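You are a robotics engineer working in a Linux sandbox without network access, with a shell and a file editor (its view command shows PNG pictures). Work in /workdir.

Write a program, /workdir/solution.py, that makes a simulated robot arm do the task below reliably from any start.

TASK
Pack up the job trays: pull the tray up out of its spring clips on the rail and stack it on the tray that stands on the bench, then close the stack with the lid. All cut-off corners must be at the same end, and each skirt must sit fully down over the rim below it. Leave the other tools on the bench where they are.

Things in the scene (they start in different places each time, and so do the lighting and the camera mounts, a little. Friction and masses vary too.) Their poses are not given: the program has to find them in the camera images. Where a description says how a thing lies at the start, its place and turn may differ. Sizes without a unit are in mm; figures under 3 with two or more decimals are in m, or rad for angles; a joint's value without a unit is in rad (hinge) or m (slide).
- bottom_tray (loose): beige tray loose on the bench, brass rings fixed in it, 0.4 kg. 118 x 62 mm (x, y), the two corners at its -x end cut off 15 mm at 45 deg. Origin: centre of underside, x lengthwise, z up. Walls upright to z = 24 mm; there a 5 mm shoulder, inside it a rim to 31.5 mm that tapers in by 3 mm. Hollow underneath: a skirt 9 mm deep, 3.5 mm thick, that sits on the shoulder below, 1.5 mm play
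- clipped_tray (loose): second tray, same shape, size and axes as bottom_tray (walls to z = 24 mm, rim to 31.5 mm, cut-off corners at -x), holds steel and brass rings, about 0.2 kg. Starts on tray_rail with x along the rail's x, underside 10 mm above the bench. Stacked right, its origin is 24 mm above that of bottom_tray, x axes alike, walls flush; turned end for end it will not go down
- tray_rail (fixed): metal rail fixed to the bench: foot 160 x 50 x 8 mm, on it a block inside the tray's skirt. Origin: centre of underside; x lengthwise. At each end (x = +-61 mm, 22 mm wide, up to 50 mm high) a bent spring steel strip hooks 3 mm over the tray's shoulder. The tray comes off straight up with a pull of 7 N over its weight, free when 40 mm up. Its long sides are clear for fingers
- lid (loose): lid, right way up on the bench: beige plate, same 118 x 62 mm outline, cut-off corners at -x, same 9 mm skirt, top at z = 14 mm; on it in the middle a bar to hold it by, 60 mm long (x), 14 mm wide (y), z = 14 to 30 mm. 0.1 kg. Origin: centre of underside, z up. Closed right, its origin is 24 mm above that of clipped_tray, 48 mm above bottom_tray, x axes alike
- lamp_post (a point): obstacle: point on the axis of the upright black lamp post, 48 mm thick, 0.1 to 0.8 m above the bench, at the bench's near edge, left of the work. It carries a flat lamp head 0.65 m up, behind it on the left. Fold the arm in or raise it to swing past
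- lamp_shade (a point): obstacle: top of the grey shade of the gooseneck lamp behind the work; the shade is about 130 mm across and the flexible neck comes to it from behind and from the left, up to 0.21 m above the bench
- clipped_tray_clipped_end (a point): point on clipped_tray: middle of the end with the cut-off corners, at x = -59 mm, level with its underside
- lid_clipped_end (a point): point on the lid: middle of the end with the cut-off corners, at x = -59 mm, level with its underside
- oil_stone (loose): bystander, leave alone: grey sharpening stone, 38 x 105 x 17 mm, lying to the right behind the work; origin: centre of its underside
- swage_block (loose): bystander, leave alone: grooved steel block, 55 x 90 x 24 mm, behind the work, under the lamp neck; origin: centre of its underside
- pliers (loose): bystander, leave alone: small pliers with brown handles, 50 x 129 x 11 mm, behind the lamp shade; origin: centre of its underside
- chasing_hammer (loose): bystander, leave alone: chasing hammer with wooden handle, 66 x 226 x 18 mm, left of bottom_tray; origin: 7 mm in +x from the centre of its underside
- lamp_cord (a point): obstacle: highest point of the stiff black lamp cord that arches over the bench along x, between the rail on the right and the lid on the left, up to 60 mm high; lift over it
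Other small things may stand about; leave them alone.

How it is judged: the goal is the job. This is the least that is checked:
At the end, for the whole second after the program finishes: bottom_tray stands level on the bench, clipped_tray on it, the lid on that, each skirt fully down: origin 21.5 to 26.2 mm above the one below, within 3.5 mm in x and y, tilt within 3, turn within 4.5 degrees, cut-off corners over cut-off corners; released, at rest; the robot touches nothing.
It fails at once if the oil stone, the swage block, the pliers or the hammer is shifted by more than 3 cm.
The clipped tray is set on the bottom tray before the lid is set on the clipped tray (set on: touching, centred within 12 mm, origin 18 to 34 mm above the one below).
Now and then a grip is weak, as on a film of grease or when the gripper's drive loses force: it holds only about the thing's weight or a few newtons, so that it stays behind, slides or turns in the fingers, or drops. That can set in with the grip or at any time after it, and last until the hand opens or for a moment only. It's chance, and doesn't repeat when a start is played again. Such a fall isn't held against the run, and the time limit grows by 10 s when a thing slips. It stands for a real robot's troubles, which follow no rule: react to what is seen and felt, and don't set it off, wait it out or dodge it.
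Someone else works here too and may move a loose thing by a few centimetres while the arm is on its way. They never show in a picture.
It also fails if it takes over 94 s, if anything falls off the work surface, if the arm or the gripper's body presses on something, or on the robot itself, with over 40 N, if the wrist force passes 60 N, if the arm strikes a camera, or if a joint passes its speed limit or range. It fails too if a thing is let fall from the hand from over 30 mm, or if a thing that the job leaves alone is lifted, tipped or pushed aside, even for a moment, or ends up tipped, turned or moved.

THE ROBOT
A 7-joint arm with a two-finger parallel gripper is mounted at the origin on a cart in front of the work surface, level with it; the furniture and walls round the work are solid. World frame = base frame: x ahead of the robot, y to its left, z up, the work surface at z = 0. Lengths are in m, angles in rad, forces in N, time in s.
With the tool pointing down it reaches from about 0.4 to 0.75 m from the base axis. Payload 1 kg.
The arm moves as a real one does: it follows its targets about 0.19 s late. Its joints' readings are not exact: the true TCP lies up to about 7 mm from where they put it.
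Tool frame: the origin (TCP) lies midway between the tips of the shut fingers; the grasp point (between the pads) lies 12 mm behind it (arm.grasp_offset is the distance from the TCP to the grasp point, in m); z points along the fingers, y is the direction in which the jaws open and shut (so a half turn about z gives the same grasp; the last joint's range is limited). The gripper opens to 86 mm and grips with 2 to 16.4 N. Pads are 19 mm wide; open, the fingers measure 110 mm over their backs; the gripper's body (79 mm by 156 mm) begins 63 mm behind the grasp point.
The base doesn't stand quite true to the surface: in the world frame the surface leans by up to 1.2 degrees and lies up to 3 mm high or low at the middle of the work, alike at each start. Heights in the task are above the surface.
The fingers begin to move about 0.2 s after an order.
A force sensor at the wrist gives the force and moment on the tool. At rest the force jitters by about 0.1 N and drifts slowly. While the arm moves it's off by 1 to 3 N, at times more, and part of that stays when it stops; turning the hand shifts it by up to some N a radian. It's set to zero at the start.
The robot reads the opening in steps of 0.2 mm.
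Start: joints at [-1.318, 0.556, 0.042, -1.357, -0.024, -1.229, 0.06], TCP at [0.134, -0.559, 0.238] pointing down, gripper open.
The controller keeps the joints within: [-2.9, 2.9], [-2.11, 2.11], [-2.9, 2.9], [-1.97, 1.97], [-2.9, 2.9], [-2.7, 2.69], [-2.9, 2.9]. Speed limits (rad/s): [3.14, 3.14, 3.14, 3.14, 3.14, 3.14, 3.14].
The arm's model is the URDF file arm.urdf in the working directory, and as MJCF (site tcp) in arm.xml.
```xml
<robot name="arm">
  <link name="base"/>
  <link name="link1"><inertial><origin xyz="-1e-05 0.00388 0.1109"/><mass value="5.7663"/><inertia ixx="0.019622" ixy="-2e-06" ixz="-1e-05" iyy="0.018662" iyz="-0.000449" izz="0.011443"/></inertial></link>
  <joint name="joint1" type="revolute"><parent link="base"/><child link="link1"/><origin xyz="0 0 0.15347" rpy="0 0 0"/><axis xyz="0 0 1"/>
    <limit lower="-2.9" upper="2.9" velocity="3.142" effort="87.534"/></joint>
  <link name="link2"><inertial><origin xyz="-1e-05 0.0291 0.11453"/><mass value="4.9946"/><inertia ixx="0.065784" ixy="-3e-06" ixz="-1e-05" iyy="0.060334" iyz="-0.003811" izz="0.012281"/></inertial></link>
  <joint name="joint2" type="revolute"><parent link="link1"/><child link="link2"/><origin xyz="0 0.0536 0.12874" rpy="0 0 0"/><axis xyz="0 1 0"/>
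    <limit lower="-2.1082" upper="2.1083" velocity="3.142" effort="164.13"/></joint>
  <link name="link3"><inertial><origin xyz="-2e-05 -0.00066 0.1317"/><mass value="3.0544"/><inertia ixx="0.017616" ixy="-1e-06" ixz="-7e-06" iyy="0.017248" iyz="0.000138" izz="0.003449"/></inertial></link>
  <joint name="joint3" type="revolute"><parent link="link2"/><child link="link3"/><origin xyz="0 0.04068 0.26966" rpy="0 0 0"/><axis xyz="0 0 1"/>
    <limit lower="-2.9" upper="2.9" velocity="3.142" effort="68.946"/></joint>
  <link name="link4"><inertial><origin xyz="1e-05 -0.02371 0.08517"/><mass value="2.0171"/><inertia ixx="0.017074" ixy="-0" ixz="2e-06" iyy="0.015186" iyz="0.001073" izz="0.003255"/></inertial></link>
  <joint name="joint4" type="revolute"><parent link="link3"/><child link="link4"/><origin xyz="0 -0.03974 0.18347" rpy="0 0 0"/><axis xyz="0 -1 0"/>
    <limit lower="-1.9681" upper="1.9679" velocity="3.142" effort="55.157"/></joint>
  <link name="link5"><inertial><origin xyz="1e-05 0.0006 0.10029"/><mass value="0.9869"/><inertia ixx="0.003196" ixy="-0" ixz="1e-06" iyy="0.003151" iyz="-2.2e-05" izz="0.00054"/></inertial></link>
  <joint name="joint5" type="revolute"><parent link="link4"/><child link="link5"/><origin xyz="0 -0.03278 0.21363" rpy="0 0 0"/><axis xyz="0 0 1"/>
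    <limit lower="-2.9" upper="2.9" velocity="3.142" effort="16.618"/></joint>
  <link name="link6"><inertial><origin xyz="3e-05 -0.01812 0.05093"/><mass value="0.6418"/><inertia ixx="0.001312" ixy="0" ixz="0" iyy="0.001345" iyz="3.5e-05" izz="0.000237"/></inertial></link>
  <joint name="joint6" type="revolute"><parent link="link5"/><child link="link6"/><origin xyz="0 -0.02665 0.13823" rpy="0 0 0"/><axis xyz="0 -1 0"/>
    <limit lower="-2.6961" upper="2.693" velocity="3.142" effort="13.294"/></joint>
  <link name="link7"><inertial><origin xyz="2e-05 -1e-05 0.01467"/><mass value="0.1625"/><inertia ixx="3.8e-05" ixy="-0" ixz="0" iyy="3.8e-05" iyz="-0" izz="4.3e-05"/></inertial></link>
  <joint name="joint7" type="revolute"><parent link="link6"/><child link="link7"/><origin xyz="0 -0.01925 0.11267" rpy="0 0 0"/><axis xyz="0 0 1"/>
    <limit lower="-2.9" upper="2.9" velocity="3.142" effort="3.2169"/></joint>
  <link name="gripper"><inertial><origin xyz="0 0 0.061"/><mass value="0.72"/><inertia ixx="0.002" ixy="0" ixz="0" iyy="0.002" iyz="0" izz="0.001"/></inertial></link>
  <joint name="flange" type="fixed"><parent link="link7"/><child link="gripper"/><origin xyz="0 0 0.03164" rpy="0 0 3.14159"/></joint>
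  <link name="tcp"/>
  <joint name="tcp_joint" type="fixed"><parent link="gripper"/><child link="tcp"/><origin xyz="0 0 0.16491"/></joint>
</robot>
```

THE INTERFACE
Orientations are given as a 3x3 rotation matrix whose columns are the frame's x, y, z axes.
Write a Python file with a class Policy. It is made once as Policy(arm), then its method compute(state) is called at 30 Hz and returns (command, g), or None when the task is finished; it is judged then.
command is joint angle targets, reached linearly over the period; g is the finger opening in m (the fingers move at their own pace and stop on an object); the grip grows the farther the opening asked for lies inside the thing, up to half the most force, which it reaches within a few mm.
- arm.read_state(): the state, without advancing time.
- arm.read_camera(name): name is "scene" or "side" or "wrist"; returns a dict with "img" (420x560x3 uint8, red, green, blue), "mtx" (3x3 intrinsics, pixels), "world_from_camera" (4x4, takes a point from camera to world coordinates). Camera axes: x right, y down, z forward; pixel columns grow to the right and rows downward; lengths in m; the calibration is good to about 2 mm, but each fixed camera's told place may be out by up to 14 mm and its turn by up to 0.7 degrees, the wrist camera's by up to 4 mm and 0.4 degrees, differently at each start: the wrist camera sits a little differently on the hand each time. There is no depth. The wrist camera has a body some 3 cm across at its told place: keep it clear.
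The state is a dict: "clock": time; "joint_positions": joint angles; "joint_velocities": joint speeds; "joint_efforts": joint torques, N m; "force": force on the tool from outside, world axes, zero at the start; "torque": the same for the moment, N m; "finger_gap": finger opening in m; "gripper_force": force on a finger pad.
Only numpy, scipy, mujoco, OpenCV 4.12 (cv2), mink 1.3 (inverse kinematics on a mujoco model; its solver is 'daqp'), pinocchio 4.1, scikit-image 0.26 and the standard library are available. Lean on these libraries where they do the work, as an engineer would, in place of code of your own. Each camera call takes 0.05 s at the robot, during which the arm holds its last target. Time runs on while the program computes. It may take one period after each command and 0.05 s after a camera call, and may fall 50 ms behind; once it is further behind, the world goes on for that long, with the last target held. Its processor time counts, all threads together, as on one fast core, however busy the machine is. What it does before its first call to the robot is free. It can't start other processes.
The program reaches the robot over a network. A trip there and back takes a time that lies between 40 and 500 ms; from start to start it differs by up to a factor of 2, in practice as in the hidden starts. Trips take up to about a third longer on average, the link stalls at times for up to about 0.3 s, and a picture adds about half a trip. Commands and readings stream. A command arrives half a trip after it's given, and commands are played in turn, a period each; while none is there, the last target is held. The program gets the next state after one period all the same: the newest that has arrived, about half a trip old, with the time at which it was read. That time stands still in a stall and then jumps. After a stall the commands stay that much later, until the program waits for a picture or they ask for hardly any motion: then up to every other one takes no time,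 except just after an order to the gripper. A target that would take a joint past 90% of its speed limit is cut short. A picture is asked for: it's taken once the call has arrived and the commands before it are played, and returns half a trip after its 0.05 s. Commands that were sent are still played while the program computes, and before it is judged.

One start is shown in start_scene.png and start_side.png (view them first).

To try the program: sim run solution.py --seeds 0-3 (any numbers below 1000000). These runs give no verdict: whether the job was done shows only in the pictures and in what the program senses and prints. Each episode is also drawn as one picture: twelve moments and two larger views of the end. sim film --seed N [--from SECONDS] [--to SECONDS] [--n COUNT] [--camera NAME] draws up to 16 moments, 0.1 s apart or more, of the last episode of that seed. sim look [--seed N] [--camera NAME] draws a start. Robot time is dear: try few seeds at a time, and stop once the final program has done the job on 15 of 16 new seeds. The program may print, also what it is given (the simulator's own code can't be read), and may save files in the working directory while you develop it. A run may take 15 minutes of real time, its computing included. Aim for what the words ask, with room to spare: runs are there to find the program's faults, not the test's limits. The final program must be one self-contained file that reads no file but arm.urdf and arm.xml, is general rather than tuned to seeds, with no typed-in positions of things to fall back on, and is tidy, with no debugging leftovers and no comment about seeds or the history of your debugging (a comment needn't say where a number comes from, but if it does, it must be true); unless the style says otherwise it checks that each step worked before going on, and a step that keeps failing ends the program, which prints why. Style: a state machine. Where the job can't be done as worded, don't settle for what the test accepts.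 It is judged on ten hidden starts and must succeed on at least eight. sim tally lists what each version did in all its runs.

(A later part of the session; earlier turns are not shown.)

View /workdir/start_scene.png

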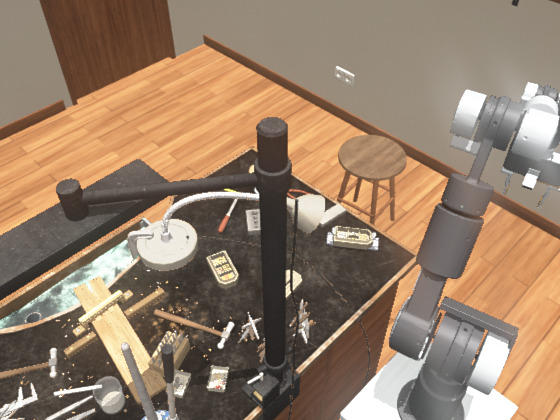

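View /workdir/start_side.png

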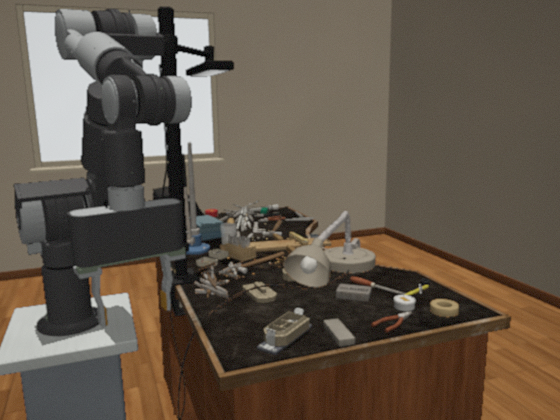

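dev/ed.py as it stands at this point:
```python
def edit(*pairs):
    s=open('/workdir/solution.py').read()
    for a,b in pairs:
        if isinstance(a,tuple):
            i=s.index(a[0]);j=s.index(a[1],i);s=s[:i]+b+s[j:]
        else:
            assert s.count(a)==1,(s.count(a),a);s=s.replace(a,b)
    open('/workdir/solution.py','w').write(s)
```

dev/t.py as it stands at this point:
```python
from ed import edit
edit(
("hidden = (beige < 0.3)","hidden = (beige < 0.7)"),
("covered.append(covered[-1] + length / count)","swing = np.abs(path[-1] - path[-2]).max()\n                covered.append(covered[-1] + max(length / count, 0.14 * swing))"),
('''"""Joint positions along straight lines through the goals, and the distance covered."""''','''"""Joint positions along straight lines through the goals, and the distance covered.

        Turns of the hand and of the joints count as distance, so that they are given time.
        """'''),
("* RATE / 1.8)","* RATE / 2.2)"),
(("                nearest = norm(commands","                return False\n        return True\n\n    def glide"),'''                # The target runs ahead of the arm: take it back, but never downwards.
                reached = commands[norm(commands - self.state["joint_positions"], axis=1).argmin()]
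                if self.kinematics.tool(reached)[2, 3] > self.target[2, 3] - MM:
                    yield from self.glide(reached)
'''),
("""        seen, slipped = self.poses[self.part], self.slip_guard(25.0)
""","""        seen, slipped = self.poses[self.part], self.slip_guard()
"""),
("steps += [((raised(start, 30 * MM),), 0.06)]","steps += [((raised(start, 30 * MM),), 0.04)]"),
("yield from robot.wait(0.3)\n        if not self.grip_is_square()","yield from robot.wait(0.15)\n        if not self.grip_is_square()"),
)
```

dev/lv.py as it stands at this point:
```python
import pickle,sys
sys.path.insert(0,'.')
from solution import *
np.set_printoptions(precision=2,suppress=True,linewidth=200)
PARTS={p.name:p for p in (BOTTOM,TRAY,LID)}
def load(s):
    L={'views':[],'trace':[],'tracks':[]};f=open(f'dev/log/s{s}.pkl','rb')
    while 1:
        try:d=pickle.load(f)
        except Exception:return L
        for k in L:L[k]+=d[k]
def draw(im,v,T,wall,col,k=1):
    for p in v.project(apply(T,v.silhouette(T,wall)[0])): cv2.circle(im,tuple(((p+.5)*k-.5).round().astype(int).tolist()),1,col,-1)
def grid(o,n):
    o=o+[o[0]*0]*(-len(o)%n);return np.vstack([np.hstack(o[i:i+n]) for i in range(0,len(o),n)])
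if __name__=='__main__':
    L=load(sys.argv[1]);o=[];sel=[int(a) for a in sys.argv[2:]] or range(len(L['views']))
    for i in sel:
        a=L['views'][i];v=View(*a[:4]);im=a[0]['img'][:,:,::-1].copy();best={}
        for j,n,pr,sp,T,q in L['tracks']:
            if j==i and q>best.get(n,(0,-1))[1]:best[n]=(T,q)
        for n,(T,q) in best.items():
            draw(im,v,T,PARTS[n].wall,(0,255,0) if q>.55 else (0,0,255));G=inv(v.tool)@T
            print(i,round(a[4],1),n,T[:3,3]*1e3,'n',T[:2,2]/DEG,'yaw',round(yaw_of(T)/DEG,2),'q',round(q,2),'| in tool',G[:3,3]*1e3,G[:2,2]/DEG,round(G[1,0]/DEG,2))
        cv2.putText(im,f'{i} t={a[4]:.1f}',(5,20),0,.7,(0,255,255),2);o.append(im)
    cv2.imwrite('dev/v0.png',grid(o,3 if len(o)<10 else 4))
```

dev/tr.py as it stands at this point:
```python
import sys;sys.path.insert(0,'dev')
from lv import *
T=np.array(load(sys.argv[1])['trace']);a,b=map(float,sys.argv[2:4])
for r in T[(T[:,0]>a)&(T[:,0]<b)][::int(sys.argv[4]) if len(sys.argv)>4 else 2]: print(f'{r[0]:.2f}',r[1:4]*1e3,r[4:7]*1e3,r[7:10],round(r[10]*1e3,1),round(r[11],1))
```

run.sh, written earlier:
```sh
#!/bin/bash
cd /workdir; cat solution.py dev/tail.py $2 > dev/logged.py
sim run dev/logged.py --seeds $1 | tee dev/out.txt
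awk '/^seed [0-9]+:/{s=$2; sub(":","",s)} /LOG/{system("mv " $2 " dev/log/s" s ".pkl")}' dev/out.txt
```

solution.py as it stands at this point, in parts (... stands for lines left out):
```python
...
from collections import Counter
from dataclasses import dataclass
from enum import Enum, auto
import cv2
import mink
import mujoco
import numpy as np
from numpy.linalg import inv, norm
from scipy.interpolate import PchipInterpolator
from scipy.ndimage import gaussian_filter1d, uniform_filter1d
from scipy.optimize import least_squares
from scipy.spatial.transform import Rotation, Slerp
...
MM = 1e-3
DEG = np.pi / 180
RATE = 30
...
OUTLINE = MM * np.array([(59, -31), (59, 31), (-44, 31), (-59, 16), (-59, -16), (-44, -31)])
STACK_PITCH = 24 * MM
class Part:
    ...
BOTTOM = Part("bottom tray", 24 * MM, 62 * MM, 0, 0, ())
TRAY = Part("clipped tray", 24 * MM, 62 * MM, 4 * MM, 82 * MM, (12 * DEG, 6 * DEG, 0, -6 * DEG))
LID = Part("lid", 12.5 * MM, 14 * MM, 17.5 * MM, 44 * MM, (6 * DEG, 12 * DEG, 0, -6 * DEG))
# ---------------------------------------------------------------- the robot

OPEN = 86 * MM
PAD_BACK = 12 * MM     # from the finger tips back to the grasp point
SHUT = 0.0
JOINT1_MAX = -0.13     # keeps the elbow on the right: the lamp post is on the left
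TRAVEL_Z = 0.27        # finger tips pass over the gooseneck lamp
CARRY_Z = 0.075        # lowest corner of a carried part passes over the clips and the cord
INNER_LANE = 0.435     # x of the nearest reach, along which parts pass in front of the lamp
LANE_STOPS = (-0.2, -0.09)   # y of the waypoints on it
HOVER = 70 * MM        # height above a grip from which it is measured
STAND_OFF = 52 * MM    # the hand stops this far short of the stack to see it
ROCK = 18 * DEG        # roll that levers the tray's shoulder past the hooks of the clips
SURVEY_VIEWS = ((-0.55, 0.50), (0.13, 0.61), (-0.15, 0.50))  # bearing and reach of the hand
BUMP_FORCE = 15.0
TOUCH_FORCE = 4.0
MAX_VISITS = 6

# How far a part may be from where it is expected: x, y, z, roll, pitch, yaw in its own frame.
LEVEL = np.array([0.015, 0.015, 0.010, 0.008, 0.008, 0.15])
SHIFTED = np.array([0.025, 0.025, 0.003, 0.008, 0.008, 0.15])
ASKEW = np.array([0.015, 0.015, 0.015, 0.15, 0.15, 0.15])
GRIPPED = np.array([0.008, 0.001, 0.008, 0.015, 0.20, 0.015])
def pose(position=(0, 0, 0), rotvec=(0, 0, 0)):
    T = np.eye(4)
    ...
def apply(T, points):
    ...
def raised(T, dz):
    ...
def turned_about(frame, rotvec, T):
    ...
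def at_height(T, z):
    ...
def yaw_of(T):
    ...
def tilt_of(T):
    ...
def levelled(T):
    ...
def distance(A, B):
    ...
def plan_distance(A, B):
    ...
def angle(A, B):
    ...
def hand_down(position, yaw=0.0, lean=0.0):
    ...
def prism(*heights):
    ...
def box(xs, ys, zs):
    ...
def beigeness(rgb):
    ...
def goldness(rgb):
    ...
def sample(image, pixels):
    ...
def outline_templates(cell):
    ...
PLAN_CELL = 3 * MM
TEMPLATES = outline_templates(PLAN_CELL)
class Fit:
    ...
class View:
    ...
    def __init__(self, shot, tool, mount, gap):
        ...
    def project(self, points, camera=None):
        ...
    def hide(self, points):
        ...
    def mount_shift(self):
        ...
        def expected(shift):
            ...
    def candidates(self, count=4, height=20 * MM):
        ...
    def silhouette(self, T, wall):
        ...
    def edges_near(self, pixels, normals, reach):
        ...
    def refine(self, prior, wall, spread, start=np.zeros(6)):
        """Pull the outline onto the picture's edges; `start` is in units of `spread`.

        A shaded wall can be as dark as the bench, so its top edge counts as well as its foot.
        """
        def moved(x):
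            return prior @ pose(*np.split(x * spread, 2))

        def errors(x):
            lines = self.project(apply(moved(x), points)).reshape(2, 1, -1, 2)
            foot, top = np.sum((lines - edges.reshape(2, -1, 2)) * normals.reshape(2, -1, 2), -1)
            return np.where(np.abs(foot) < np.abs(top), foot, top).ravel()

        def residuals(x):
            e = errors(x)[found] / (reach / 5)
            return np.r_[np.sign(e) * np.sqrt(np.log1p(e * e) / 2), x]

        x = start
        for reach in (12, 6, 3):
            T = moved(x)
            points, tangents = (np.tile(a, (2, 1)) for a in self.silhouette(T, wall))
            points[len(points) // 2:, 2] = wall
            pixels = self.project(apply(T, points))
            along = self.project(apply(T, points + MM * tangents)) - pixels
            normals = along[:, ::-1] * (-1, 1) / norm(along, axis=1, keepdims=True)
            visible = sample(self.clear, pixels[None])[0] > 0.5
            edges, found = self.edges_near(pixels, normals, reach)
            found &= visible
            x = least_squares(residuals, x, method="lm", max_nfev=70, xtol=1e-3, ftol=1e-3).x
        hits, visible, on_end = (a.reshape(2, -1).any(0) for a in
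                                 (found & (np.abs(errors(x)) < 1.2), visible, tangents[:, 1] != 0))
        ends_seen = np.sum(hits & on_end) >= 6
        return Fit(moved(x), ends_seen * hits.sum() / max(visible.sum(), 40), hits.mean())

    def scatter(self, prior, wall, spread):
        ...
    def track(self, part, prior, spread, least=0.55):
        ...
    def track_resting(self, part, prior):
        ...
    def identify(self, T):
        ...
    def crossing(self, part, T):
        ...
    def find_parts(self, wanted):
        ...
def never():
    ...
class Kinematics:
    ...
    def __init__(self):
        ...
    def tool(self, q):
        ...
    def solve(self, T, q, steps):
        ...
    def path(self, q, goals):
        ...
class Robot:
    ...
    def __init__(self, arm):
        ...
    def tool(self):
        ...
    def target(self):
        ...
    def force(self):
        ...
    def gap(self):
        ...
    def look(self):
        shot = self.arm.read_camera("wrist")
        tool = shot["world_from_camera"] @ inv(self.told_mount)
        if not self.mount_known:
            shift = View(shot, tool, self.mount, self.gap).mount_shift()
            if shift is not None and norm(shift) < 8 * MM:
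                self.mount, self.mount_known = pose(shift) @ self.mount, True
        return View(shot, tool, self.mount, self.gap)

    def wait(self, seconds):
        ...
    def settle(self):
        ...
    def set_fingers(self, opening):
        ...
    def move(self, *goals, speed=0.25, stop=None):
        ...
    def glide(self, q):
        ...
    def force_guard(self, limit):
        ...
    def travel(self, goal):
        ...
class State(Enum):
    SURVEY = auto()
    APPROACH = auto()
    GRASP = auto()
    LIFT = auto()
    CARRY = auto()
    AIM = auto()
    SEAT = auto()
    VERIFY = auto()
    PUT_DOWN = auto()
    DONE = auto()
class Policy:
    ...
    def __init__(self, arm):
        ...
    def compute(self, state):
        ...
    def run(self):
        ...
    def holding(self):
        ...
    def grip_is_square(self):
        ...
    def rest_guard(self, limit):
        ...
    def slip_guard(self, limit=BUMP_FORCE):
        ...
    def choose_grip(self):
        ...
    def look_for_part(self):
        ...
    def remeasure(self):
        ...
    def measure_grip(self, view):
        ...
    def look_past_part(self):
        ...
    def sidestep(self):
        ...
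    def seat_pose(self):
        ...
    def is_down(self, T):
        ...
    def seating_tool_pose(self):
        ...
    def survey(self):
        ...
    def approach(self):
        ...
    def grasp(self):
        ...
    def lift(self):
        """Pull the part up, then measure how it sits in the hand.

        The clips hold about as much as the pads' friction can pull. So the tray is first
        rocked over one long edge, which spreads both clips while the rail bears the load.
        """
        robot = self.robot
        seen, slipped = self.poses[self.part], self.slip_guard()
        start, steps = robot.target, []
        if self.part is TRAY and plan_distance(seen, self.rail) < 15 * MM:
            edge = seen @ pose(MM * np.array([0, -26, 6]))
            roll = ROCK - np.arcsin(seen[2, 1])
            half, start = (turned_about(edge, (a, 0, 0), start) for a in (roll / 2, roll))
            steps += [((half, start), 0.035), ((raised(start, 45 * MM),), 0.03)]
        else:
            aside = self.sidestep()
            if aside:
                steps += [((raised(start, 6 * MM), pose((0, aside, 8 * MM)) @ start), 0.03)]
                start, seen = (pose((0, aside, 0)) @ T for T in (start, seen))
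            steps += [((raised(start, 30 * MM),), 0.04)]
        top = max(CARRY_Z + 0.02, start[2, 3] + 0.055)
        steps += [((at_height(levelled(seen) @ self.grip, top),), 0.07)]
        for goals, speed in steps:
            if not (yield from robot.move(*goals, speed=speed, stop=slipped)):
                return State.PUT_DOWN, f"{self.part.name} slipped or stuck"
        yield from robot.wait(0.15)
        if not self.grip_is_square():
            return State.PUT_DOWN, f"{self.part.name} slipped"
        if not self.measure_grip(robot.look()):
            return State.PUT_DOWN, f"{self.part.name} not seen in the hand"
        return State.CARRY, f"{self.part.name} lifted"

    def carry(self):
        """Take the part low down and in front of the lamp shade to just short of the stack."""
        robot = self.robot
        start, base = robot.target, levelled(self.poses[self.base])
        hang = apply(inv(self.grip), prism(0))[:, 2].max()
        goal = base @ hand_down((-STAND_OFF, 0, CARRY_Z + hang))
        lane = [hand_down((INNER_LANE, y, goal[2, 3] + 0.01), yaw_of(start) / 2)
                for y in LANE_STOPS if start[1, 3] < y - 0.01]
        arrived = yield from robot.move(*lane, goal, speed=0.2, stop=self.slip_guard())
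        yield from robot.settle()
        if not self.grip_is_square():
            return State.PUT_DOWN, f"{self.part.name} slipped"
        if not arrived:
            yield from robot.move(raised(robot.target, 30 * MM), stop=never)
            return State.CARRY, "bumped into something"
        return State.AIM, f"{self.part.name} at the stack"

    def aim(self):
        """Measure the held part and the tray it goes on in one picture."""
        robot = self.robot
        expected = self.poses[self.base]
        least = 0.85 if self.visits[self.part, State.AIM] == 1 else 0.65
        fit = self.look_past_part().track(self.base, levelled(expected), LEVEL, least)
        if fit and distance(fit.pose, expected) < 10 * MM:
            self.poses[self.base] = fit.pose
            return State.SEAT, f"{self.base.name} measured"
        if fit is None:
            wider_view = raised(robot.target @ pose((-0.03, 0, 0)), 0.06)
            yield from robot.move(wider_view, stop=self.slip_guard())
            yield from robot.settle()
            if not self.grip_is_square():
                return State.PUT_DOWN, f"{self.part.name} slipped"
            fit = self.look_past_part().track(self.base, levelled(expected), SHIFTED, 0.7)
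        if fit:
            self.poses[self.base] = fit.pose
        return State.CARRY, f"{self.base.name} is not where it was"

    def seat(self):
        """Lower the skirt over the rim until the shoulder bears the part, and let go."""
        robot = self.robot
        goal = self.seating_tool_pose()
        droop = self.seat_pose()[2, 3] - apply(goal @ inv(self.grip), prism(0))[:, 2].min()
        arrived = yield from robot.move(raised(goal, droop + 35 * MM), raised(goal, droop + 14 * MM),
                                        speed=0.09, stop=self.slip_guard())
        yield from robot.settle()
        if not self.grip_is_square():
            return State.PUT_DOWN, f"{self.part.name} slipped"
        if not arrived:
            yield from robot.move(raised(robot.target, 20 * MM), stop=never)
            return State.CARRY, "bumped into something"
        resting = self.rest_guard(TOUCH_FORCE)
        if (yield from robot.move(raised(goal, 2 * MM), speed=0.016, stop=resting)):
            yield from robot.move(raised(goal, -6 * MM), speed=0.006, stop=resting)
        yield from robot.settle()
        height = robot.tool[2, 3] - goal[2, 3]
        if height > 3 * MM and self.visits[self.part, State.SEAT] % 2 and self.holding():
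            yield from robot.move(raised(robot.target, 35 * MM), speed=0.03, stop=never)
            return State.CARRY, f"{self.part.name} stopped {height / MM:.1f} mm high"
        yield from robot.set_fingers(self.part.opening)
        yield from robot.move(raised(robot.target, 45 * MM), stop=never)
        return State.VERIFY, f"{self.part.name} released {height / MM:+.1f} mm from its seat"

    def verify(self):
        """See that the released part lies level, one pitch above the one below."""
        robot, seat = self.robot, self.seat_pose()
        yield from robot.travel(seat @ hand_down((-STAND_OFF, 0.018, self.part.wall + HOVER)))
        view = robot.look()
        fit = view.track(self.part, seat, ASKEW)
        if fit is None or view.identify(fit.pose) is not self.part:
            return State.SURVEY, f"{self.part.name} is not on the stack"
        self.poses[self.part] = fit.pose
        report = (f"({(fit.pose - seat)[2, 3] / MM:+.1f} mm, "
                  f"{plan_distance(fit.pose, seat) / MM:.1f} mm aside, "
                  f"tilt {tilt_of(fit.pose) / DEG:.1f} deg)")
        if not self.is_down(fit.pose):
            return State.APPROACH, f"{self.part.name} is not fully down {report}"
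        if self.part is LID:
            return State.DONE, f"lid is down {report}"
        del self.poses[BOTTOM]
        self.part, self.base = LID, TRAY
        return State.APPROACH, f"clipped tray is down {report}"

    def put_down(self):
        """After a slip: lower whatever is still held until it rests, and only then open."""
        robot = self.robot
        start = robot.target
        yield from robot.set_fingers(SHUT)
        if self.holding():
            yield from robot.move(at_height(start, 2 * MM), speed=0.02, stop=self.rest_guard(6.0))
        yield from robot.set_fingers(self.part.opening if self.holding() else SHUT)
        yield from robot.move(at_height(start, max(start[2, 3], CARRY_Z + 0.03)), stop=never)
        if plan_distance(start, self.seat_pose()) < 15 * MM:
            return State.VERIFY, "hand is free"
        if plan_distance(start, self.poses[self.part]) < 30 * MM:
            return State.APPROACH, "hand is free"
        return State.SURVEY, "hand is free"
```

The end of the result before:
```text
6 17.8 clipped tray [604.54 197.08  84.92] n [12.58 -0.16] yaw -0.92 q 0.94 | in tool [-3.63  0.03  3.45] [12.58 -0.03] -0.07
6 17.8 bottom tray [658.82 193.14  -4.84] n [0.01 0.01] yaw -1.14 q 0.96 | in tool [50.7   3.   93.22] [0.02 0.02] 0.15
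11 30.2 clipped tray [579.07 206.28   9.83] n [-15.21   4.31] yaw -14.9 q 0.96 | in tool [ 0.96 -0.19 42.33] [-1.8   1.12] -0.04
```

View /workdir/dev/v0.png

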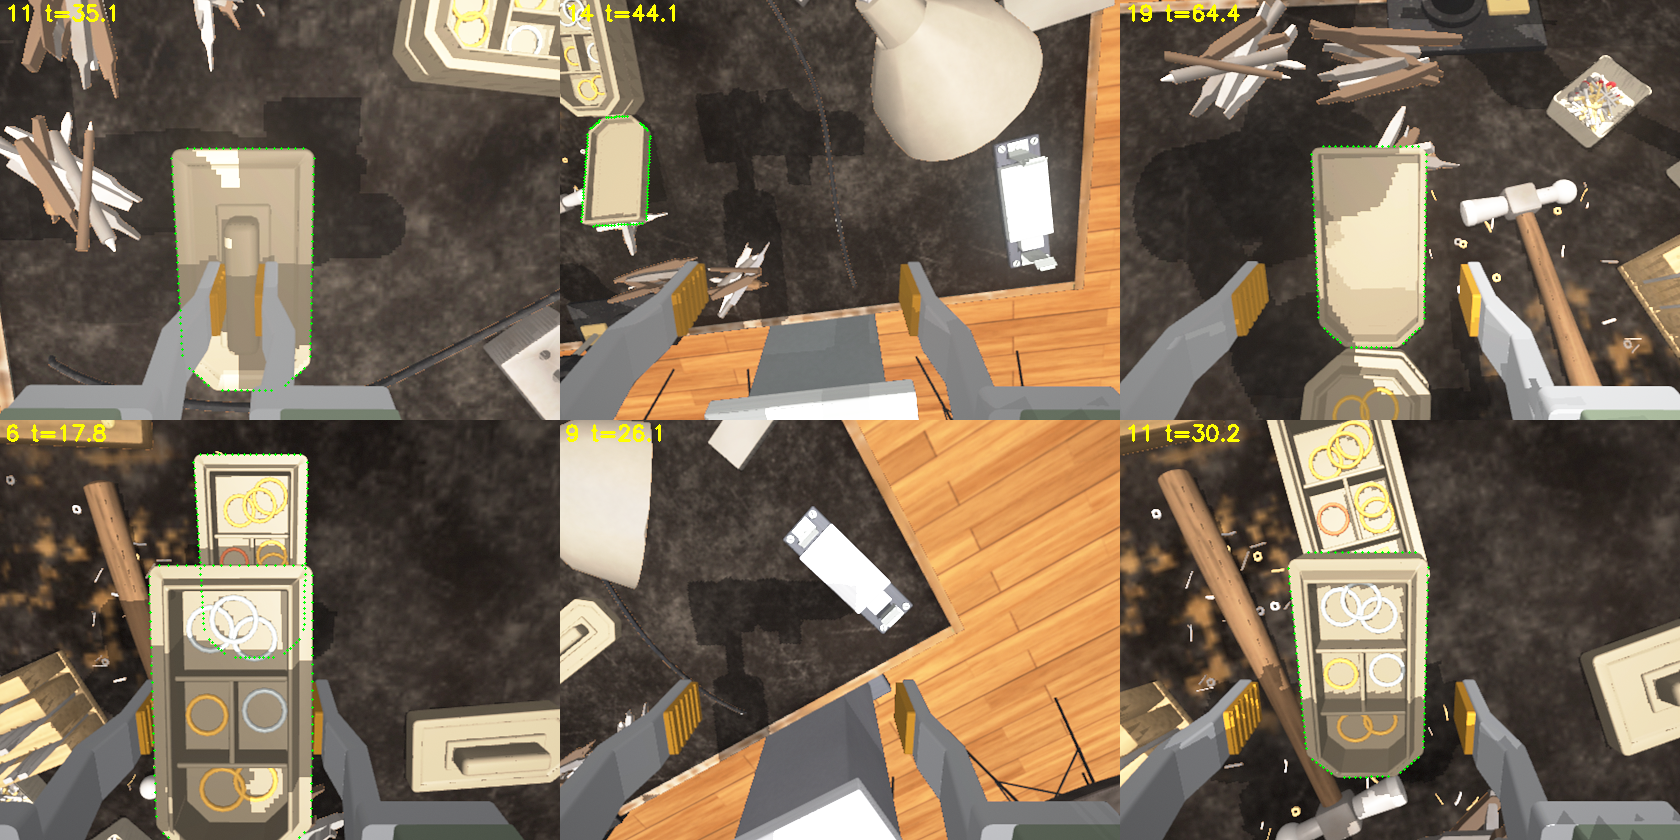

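```bash
cd /workdir; cat > dev/t.py <<'E'
from ed import edit
edit(
("STAND_OFF = 52 * MM    # the hand stops this far short of the stack to see it\n","STAND_OFF = 34 * MM    # a carried part stops this far short of the stack, to leave it in view,\nAIM_Z = 58 * MM        # and this high over the tray it goes on\n"),
("""        goal = base @ hand_down((-STAND_OFF, 0, CARRY_Z + hang))
        lane = [hand_down((INNER_LANE, y, goal[2, 3] + 0.01), yaw_of(start) / 2)""","""        goal = base @ hand_down((-STAND_OFF, 0, AIM_Z + hang))
        lane = [hand_down((INNER_LANE, y, CARRY_Z + hang), yaw_of(start) / 2)"""),
("CARRY_Z = 0.075 ","CARRY_Z = 0.085 "),("max(CARRY_Z + 0.02,","max(CARRY_Z + 0.012,"),("CARRY_Z + 0.03)","CARRY_Z + 0.02)"),
("hand_down((-STAND_OFF, 0.018, self.part.wall + HOVER))","hand_down((-0.05, 0.018, self.part.wall + HOVER))"),
("pose((-0.03, 0, 0)), 0.06)","pose((-0.045, 0, 0)), 0.075)"),
("max(visible.sum(), 40)","max(visible.sum(), 28)"),
("if not self.mount_known:","if not self.mount_known and self.gap > 80 * MM:"),
("raised(goal, droop + 35 * MM)","raised(goal, droop + 30 * MM)"),
)
E
python3 dev/t.py; python3 dev/mc.py 1 | tr -d "'" > dev/mc.txt; for k in v camS camN " N" " S" elbow fore; do echo -n "$k: "; grep -o "$k: -\?[0-9]* [A-Za-z]*" dev/mc.txt | sed 's/.*: //' | sort -n | head -3 | xargs; done
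for a in "12 ('t','SEAT',0.0)" "13 ('l','SEAT',0.0)"; do echo "${a#* }" > dev/plan.txt; echo == $a; dev/run.sh ${a%% *} dev/inj.py; done; python3 dev/lv.py 13 | tail -n +5
```

View /workdir/dev/v0.png

```text
v: -23 APPRc -23 APPRc -23 APPRl
camS: 22 GRASc 25 GRASc 37 GRASc
camN: 4 SEATc 25 SEATl 32 SEATl
 N: 7 VERIl 22 VERIl 31 VERIl
 S: 15 GRASl 18 CARRc 21 GRASl
elbow: 19 APPRl 19 APPRl 19 APPRl
fore: 26 APPRl 31 APPRl 33 APPRl
== 12 ('t','SEAT',0.0)
seed 12: ran (44.5 s, 0.6 s of it while the program computed)
  peaks (forces smoothed over 0.04 s; joint_speed as a share of its limit): {'wrist_N': 9.11, 'joint_speed': 0.48}
  printed:
    LOG dev/log/1799222394.651.pkl
      4.2 s  clipped tray found -> APPROACH
      7.3 s  clipped tray measured -> GRASP
     10.1 s  clipped tray gripped -> LIFT
     14.4 s  clipped tray lifted -> CARRY
     17.6 s  clipped tray at the stack -> AIM
     17.6 s  bottom tray measured -> SEAT
    INJECT at 17.6167
     19.1 s  clipped tray slipped -> PUT_DOWN
     22.5 s  hand is free -> VERIFY
     23.5 s  clipped tray is not on the stack -> SURVEY
     28.8 s  cannot find the clipped tray -> SURVEY
     32.3 s  cannot find the clipped tray -> SURVEY
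     35.9 s  cannot find the clipped tray -> SURVEY
     39.5 s  cannot find the clipped tray -> SURVEY
     43.1 s  cannot find the clipped tray -> SURVEY
    Giving up on the clipped tray at SURVEY: cannot find the clipped tray
seed 12 drawn, picture: /workdir/pics/film_40_12.png
1 run
== 13 ('l','SEAT',0.0)
seed 13: ran (81.7 s, 2.92 s of it while the program computed)
  peaks (forces smoothed over 0.04 s; joint_speed as a share of its limit): {'wrist_N': 33.54, 'joint_speed': 0.68}; upsets: ['bottom_tray was moved 32 mm at 17.0 s']
  printed:
    LOG dev/log/1799222533.588.pkl
      4.3 s  clipped tray found -> APPROACH
      8.1 s  clipped tray measured -> GRASP
     11.0 s  clipped tray gripped -> LIFT
     15.2 s  clipped tray lifted -> CARRY
     18.4 s  clipped tray at the stack -> AIM
     19.9 s  bottom tray is not where it was -> CARRY
     21.1 s  clipped tray at the stack -> AIM
     21.1 s  bottom tray measured -> SEAT
     26.7 s  clipped tray released -0.9 mm from its seat -> VERIFY
     27.8 s  clipped tray is down (-0.4 mm, 1.2 mm aside, tilt 0.8 deg) -> APPROACH
     32.1 s  lid measured -> GRASP
     35.0 s  lid gripped -> LIFT
     36.7 s  lid lifted -> CARRY
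     39.1 s  lid at the stack -> AIM
     39.1 s  clipped tray measured -> SEAT
    INJECT at 39.1333
     40.4 s  lid slipped -> PUT_DOWN
     42.0 s  hand is free -> VERIFY
     42.9 s  lid is not on the stack -> SURVEY
     44.9 s  lid found -> APPROACH
     49.1 s  lid measured -> GRASP
     54.7 s  missed the lid -> APPROACH
     56.2 s  lid measured -> GRASP
     61.1 s  missed the lid -> APPROACH
     62.6 s  lid measured -> GRASP
     67.6 s  missed the lid -> APPROACH
     69.1 s  lid measured -> GRASP
     74.0 s  missed the lid -> APPROACH
     75.5 s  lid measured -> GRASP
     80.3 s  missed the lid -> APPROACH
    Giving up on the lid at APPROACH: missed the lid
seed 13 drawn, picture: /workdir/pics/film_41_13.png
1 run
3 8.0 clipped tray [ 420.49 -303.11    9.88] n [-0.51 -0.07] yaw 6.15 q 0.85 | in tool [-20.93   0.25  72.56] [11.79  0.07] 0.31
4 8.9 clipped tray [ 420.17 -303.39   10.02] n [-0.47 -0.01] yaw 6.18 q 0.84 | in tool [-11.99   0.35  41.01] [11.98 -0.06] -0.01
5 15.2 clipped tray [ 420.75 -305.29   95.02] n [-2.21 -0.15] yaw 5.74 q 1.0 | in tool [-2.66  0.13  3.26] [ 9.81 -0.73] 0.26
6 18.3 clipped tray [625.67 170.95  65.17] n [10.02  0.06] yaw -6.55 q 0.74 | in tool [-2.62  0.27  3.3 ] [ 9.96 -1.14] 0.25
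6 18.3 bottom tray [661.12 166.49  -3.42] n [-0. -0.] yaw -6.4 q 0.0 | in tool [33.1   0.79 71.89] [0.01 0.02] 0.1
7 19.9 clipped tray [581.37 178.06 139.38] n [10.   -0.13] yaw -6.56 q 0.88 | in tool [-2.65  0.17  3.37] [ 9.92 -1.11] 0.39
7 19.9 bottom tray [642.73 138.04  -3.59] n [-0.2   0.08] yaw -6.51 q 1.0 | in tool [ 62.76  33.75 146.21] [-0.24 -0.22] 0.32
8 21.1 clipped tray [605.94 141.79  66.19] n [9.91 0.25] yaw -6.85 q 0.92 | in tool [-2.61  0.37  3.06] [ 9.81 -1.38] 0.33
8 21.1 bottom tray [643.02 138.28  -3.42] n [-0.02 -0.  ] yaw -6.53 q 1.0 | in tool [34.65 -0.35 72.67] [-0.04  0.  ] 0.01
9 27.8 clipped tray [644.27 138.21  20.17] n [-0.67  0.52] yaw -6.55 q 1.0 | in tool [51.31 17.73 93.95] [-0.74 -0.42] 0.02
10 32.1 lid [494.08  13.57  -1.97] n [-0.17  0.35] yaw 89.32 q 0.99 | in tool [-10.58  -6.94  88.18] [5.86 0.18] 0.13
11 33.0 lid [493.98  12.91  -1.94] n [-0.14  0.4 ] yaw 89.28 q 1.0 | in tool [-9.81 -0.61 55.25] [6.16 0.07] 0.22
12 36.6 lid [494.15  12.16  77.84] n [-0.09  0.21] yaw 89.21 q 1.0 | in tool [-3.8   0.09 17.41] [ 6.18 -0.03] 0.08
13 39.1 lid [606.34 141.16  84.86] n [ 6.1  -0.69] yaw -6.64 q 0.94 | in tool [-4.16  0.12 17.59] [6.16 0.03] 0.02
13 39.1 clipped tray [644.37 138.62  20.63] n [-0.01  0.  ] yaw -6.48 q 1.0 | in tool [33.87 -1.79 81.84] [0.02 0.05] -0.13
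14 42.8 lid [643.87 139.3   31.79] n [-0.61  0.38] yaw -7.52 q 1.0 | in tool [48.53 17.51 95.22] [-0.56 -0.33] 1.07
15 44.9 lid [556.47  20.74   8.81] n [ -3.74 -29.55] yaw -4.52 q 1.0 | in tool [-54.96  53.44 260.85] [-7.67 28.74] 12.0
16 49.1 lid [562.44  18.72  17.12] n [ -3.48 -31.  ] yaw -5.28 q 1.0 | in tool [ 0.32  8.05 79.94] [5.8  0.75] 0.86
17 50.9 lid [562.2   18.66  16.87] n [ -3.27 -31.01] yaw -5.18 q 1.0 | in tool [ 5.16 11.84 53.81] [ 4.88 -1.4 ] -1.45
18 56.1 lid [562.4   18.71  17.03] n [ -3.36 -31.02] yaw -5.22 q 1.0 | in tool [ 6.11 15.88 74.5 ] [ 3.95 -1.8 ] -0.99
19 58.0 lid [562.4   18.69  17.05] n [ -3.42 -31.12] yaw -5.26 q 1.0 | in tool [ 6.55 15.44 73.31] [ 3.89 -1.66] -1.05
20 62.5 lid [562.4   18.69  17.03] n [ -3.32 -31.  ] yaw -5.2 q 1.0 | in tool [ 6.31 15.78 74.75] [ 4.02 -1.89] -1.02
21 64.4 lid [562.39  18.71  17.  ] n [ -3.31 -31.09] yaw -5.18 q 1.0 | in tool [ 6.37 15.78 73.39] [ 4.1  -1.87] -1.07
22 69.1 lid [562.42  18.67  17.06] n [ -3.45 -30.97] yaw -5.29 q 1.0 | in tool [ 6.55 15.76 74.89] [ 3.85 -1.94] -1.1
23 71.0 lid [562.4   18.71  17.02] n [ -3.42 -31.1 ] yaw -5.25 q 1.0 | in tool [ 6.62 15.78 73.24] [ 3.89 -1.8 ] -1.07
24 75.5 lid [562.4   18.64  17.08] n [ -3.36 -30.88] yaw -5.24 q 1.0 | in tool [ 6.13 15.8  74.66] [ 4.03 -2.05] -1.08
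25 77.4 lid [562.37  18.67  17.03] n [ -3.26 -30.93] yaw -5.17 q 1.0 | in tool [ 6.28 15.73 73.36] [ 4.15 -2.02] -1.04
```

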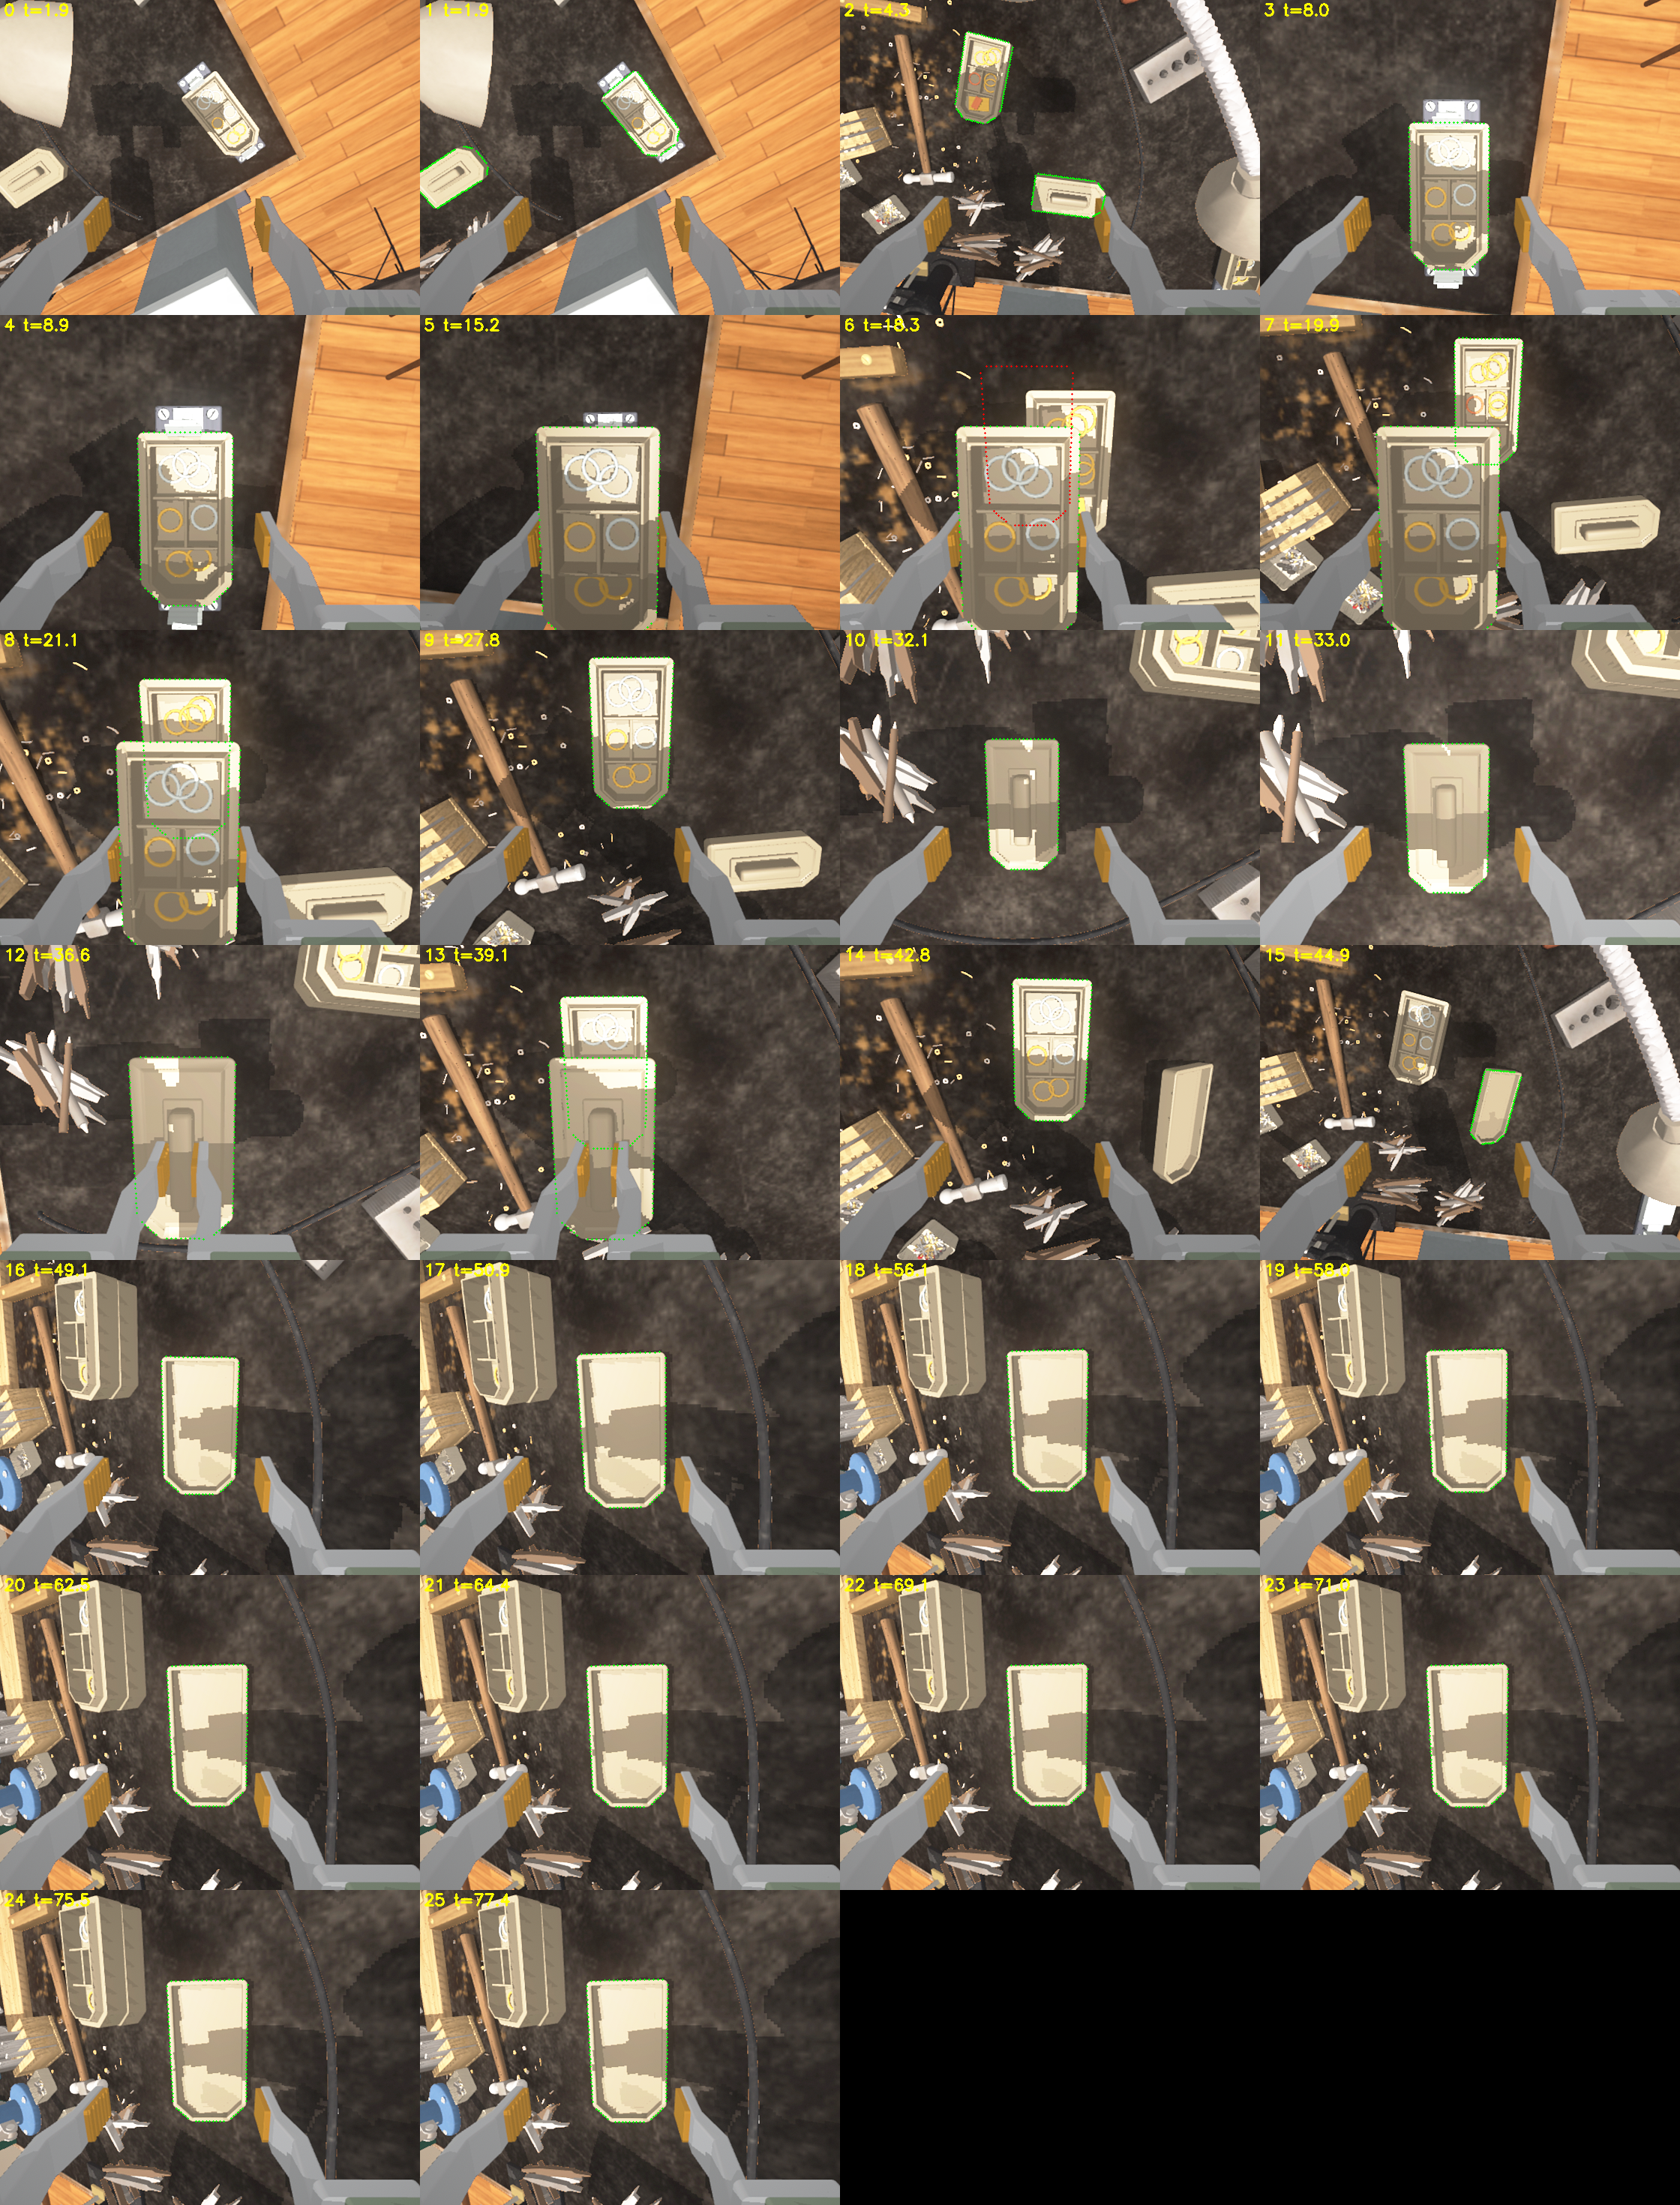

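```bash
cd /workdir; python3 dev/tr.py 13 39 40.6 2; sim film --seed 13 --from 39.3 --to 40.5 --n 12 --camera wrist; cp pics/$(ls -t pics | head -1) dev/v1.png; python3 dev/tr.py 12 17.6 22 6; python3 dev/lv.py 12 6 7 8
```

View /workdir/dev/v1.png

View /workdir/dev/v0.png

```text
39.03 [610.25 139.93 103.29] [610.49 142.09 101.95] [ 1.83 -1.92 -1.13] 13.9 8.2
39.10 [610.31 140.51 102.83] [610.49 142.09 101.95] [ 1.55 -1.86 -0.94] 13.9 8.2
39.28 [610.43 141.33 102.19] [611.08 142.03 101.8 ] [ 1.04 -1.77 -1.21] 13.9 8.2
39.35 [610.45 141.59 102.1 ] [614.42 141.7  100.93] [ 1.36 -1.65 -1.21] 13.9 8.2
39.37 [610.46 141.6  102.08] [621.3  141.01  99.14] [ 0.89 -1.62 -1.19] 13.9 8.2
39.37 [610.46 141.6  102.08] [630.93 140.06  96.64] [ 0.89 -1.62 -1.19] 13.9 8.2
39.55 [610.95 141.11 101.76] [642.42 138.84  94.34] [ 0.91 -1.97 -0.17] 14.4 0.0
39.62 [611.87 141.21 102.  ] [647.   138.49  88.16] [ 1.33 -1.73 -0.07] 15.7 0.0
39.68 [612.77 141.37 101.87] [646.62 138.5   80.65] [ 0.24 -1.28 -0.03] 15.8 0.0
39.75 [616.31 141.54 101.36] [646.62 138.5   77.18] [-0.01 -0.72  0.06] 16.0 0.0
39.82 [622.64 141.18 100.31] [646.62 138.5   76.56] [ 0.33 -1.56  0.39] 16.0 0.0
39.88 [631.22 140.77  98.67] [646.62 138.5   76.56] [ 0.56 -0.68  0.06] 16.0 0.0
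39.95 [640.18 140.79  96.67] [646.62 138.5   76.56] [ 1.3  -1.38  0.88] 16.0 0.0
40.02 [645.66 141.02  92.42] [646.62 138.5   76.56] [ 1.42 -1.76  0.15] 12.0 0.0
40.08 [646.5  141.2   86.03] [646.62 138.5   76.56] [ 1.29 -1.41 -0.55] 3.7 0.0
40.15 [646.16 141.5   81.12] [646.62 138.5   76.56] [ 1.3  -0.7  -0.39] 0.9 0.0
40.22 [646.54 141.03  78.98] [646.62 138.5   76.56] [ 0.82 -0.72  0.04] 0.5 0.0
40.28 [647.17 139.84  78.23] [646.62 138.5   76.56] [ 1.42 -1.95  0.26] 0.5 0.0
40.35 [647.29 139.1   77.77] [646.62 138.5   76.56] [ 1.29 -1.73  0.14] 0.5 0.0
40.42 [647.15 139.21  77.46] [646.62 138.5   76.56] [ 1.11 -1.81  0.01] 0.5 0.0
40.48 [647.06 139.14  77.28] [646.62 138.5   76.56] [ 1.12 -1.7   0.09] 0.5 0.0
40.55 [647.02 138.65  77.09] [646.62 138.5   76.56] [ 1.19 -1.97  0.13] 0.5 0.0
picture: /workdir/pics/part_2_13.png
17.62 [626.11 196.52  71.41] [626.63 196.38  71.28] [ 0.34 -0.71 -1.99] 62.1 8.2
17.93 [626.49 196.68  71.35] [639.85 195.23  64.42] [ 0.08 -0.79 -1.35] 62.1 8.2
18.12 [638.83 201.34  66.44] [661.93 193.33  48.22] [-0.35 -1.02 -0.16] 63.9 0.0
18.33 [658.24 196.68  51.99] [660.11 193.1   42.05] [ 1.29 -0.56 -0.32] 54.1 0.0
18.53 [660.92 198.76  45.33] [654.27 193.86  56.57] [-0.32  0.82 -0.05] 18.8 0.5
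18.73 [653.17 193.18  49.16] [654.27 193.86  56.57] [ 0.39 -0.52 -0.98] 9.7 8.2
18.93 [653.63 191.81  53.91] [654.27 193.86  56.57] [ 0.78 -1.3  -1.08] 9.4 8.2
19.13 [653.81 193.95  55.79] [654.27 193.86  56.57] [ 0.37 -0.35 -1.67] 9.4 8.2
19.32 [654.   193.98  56.27] [654.27 193.86  56.57] [ 0.55  0.01 -1.58] 9.4 8.2
19.53 [654.33 193.55  56.5 ] [654.27 193.86  56.57] [ 0.24 -0.23 -1.72] 9.4 8.2
19.73 [654.32 193.57  56.52] [654.27 193.86  56.54] [ 0.4  -0.25 -1.8 ] 9.4 8.2
19.93 [654.32 193.57  56.53] [654.27 193.86  55.96] [ 0.63 -0.16 -1.68] 9.4 8.2
20.13 [654.32 193.59  56.53] [654.27 193.86  54.07] [ 0.48 -0.06 -1.74] 9.4 8.2
20.33 [654.37 193.55  56.54] [654.27 193.86  50.56] [ 0.45 -0.46 -1.54] 9.4 8.2
20.53 [656.96 194.2   56.25] [654.26 193.86  45.44] [ 0.8  -0.07 -0.06] 9.4 8.2
20.73 [657.15 194.84  50.02] [654.27 193.86  39.02] [ 1.33 -1.07  0.89] 9.4 8.2
20.93 [655.94 195.22  42.72] [654.27 193.86  41.28] [-0.41 -0.83  5.45] 9.4 8.3
21.12 [656.8  193.9   40.49] [654.27 193.86  41.28] [-0.75 -2.06  6.9 ] 9.7 8.3
21.32 [652.66 197.08  37.81] [654.27 193.86  41.28] [-1.03 -0.   -0.12] 23.5 0.0
21.53 [653.03 194.41  37.81] [654.27 193.86  41.28] [ 0.78 -0.67 -0.27] 60.7 0.1
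21.73 [653.63 193.73  39.9 ] [654.27 193.86  41.28] [ 0.39 -1.03  0.32] 81.4 0.0
21.93 [653.81 193.66  40.71] [654.27 193.86  41.28] [ 0.78 -0.12  0.19] 82.0 0.0
6 17.6 clipped tray [622.56 196.68  68.09] n [12.56  0.  ] yaw -0.85 q 0.96 | in tool [-3.64  0.1   3.3 ] [12.57 -0.19] -0.1
6 17.6 bottom tray [658.82 193.33  -4.81] n [0.02 0.01] yaw -1.09 q 0.95 | in tool [32.66  2.81 76.21] [0.02 0.01] 0.15
7 23.4 clipped tray [658.43 193.68  -5.  ] n [-0.44 -0.88] yaw -0.87 q 0.66 | in tool [ 48.83  17.02 118.99] [-0.29  0.92] -0.24
```

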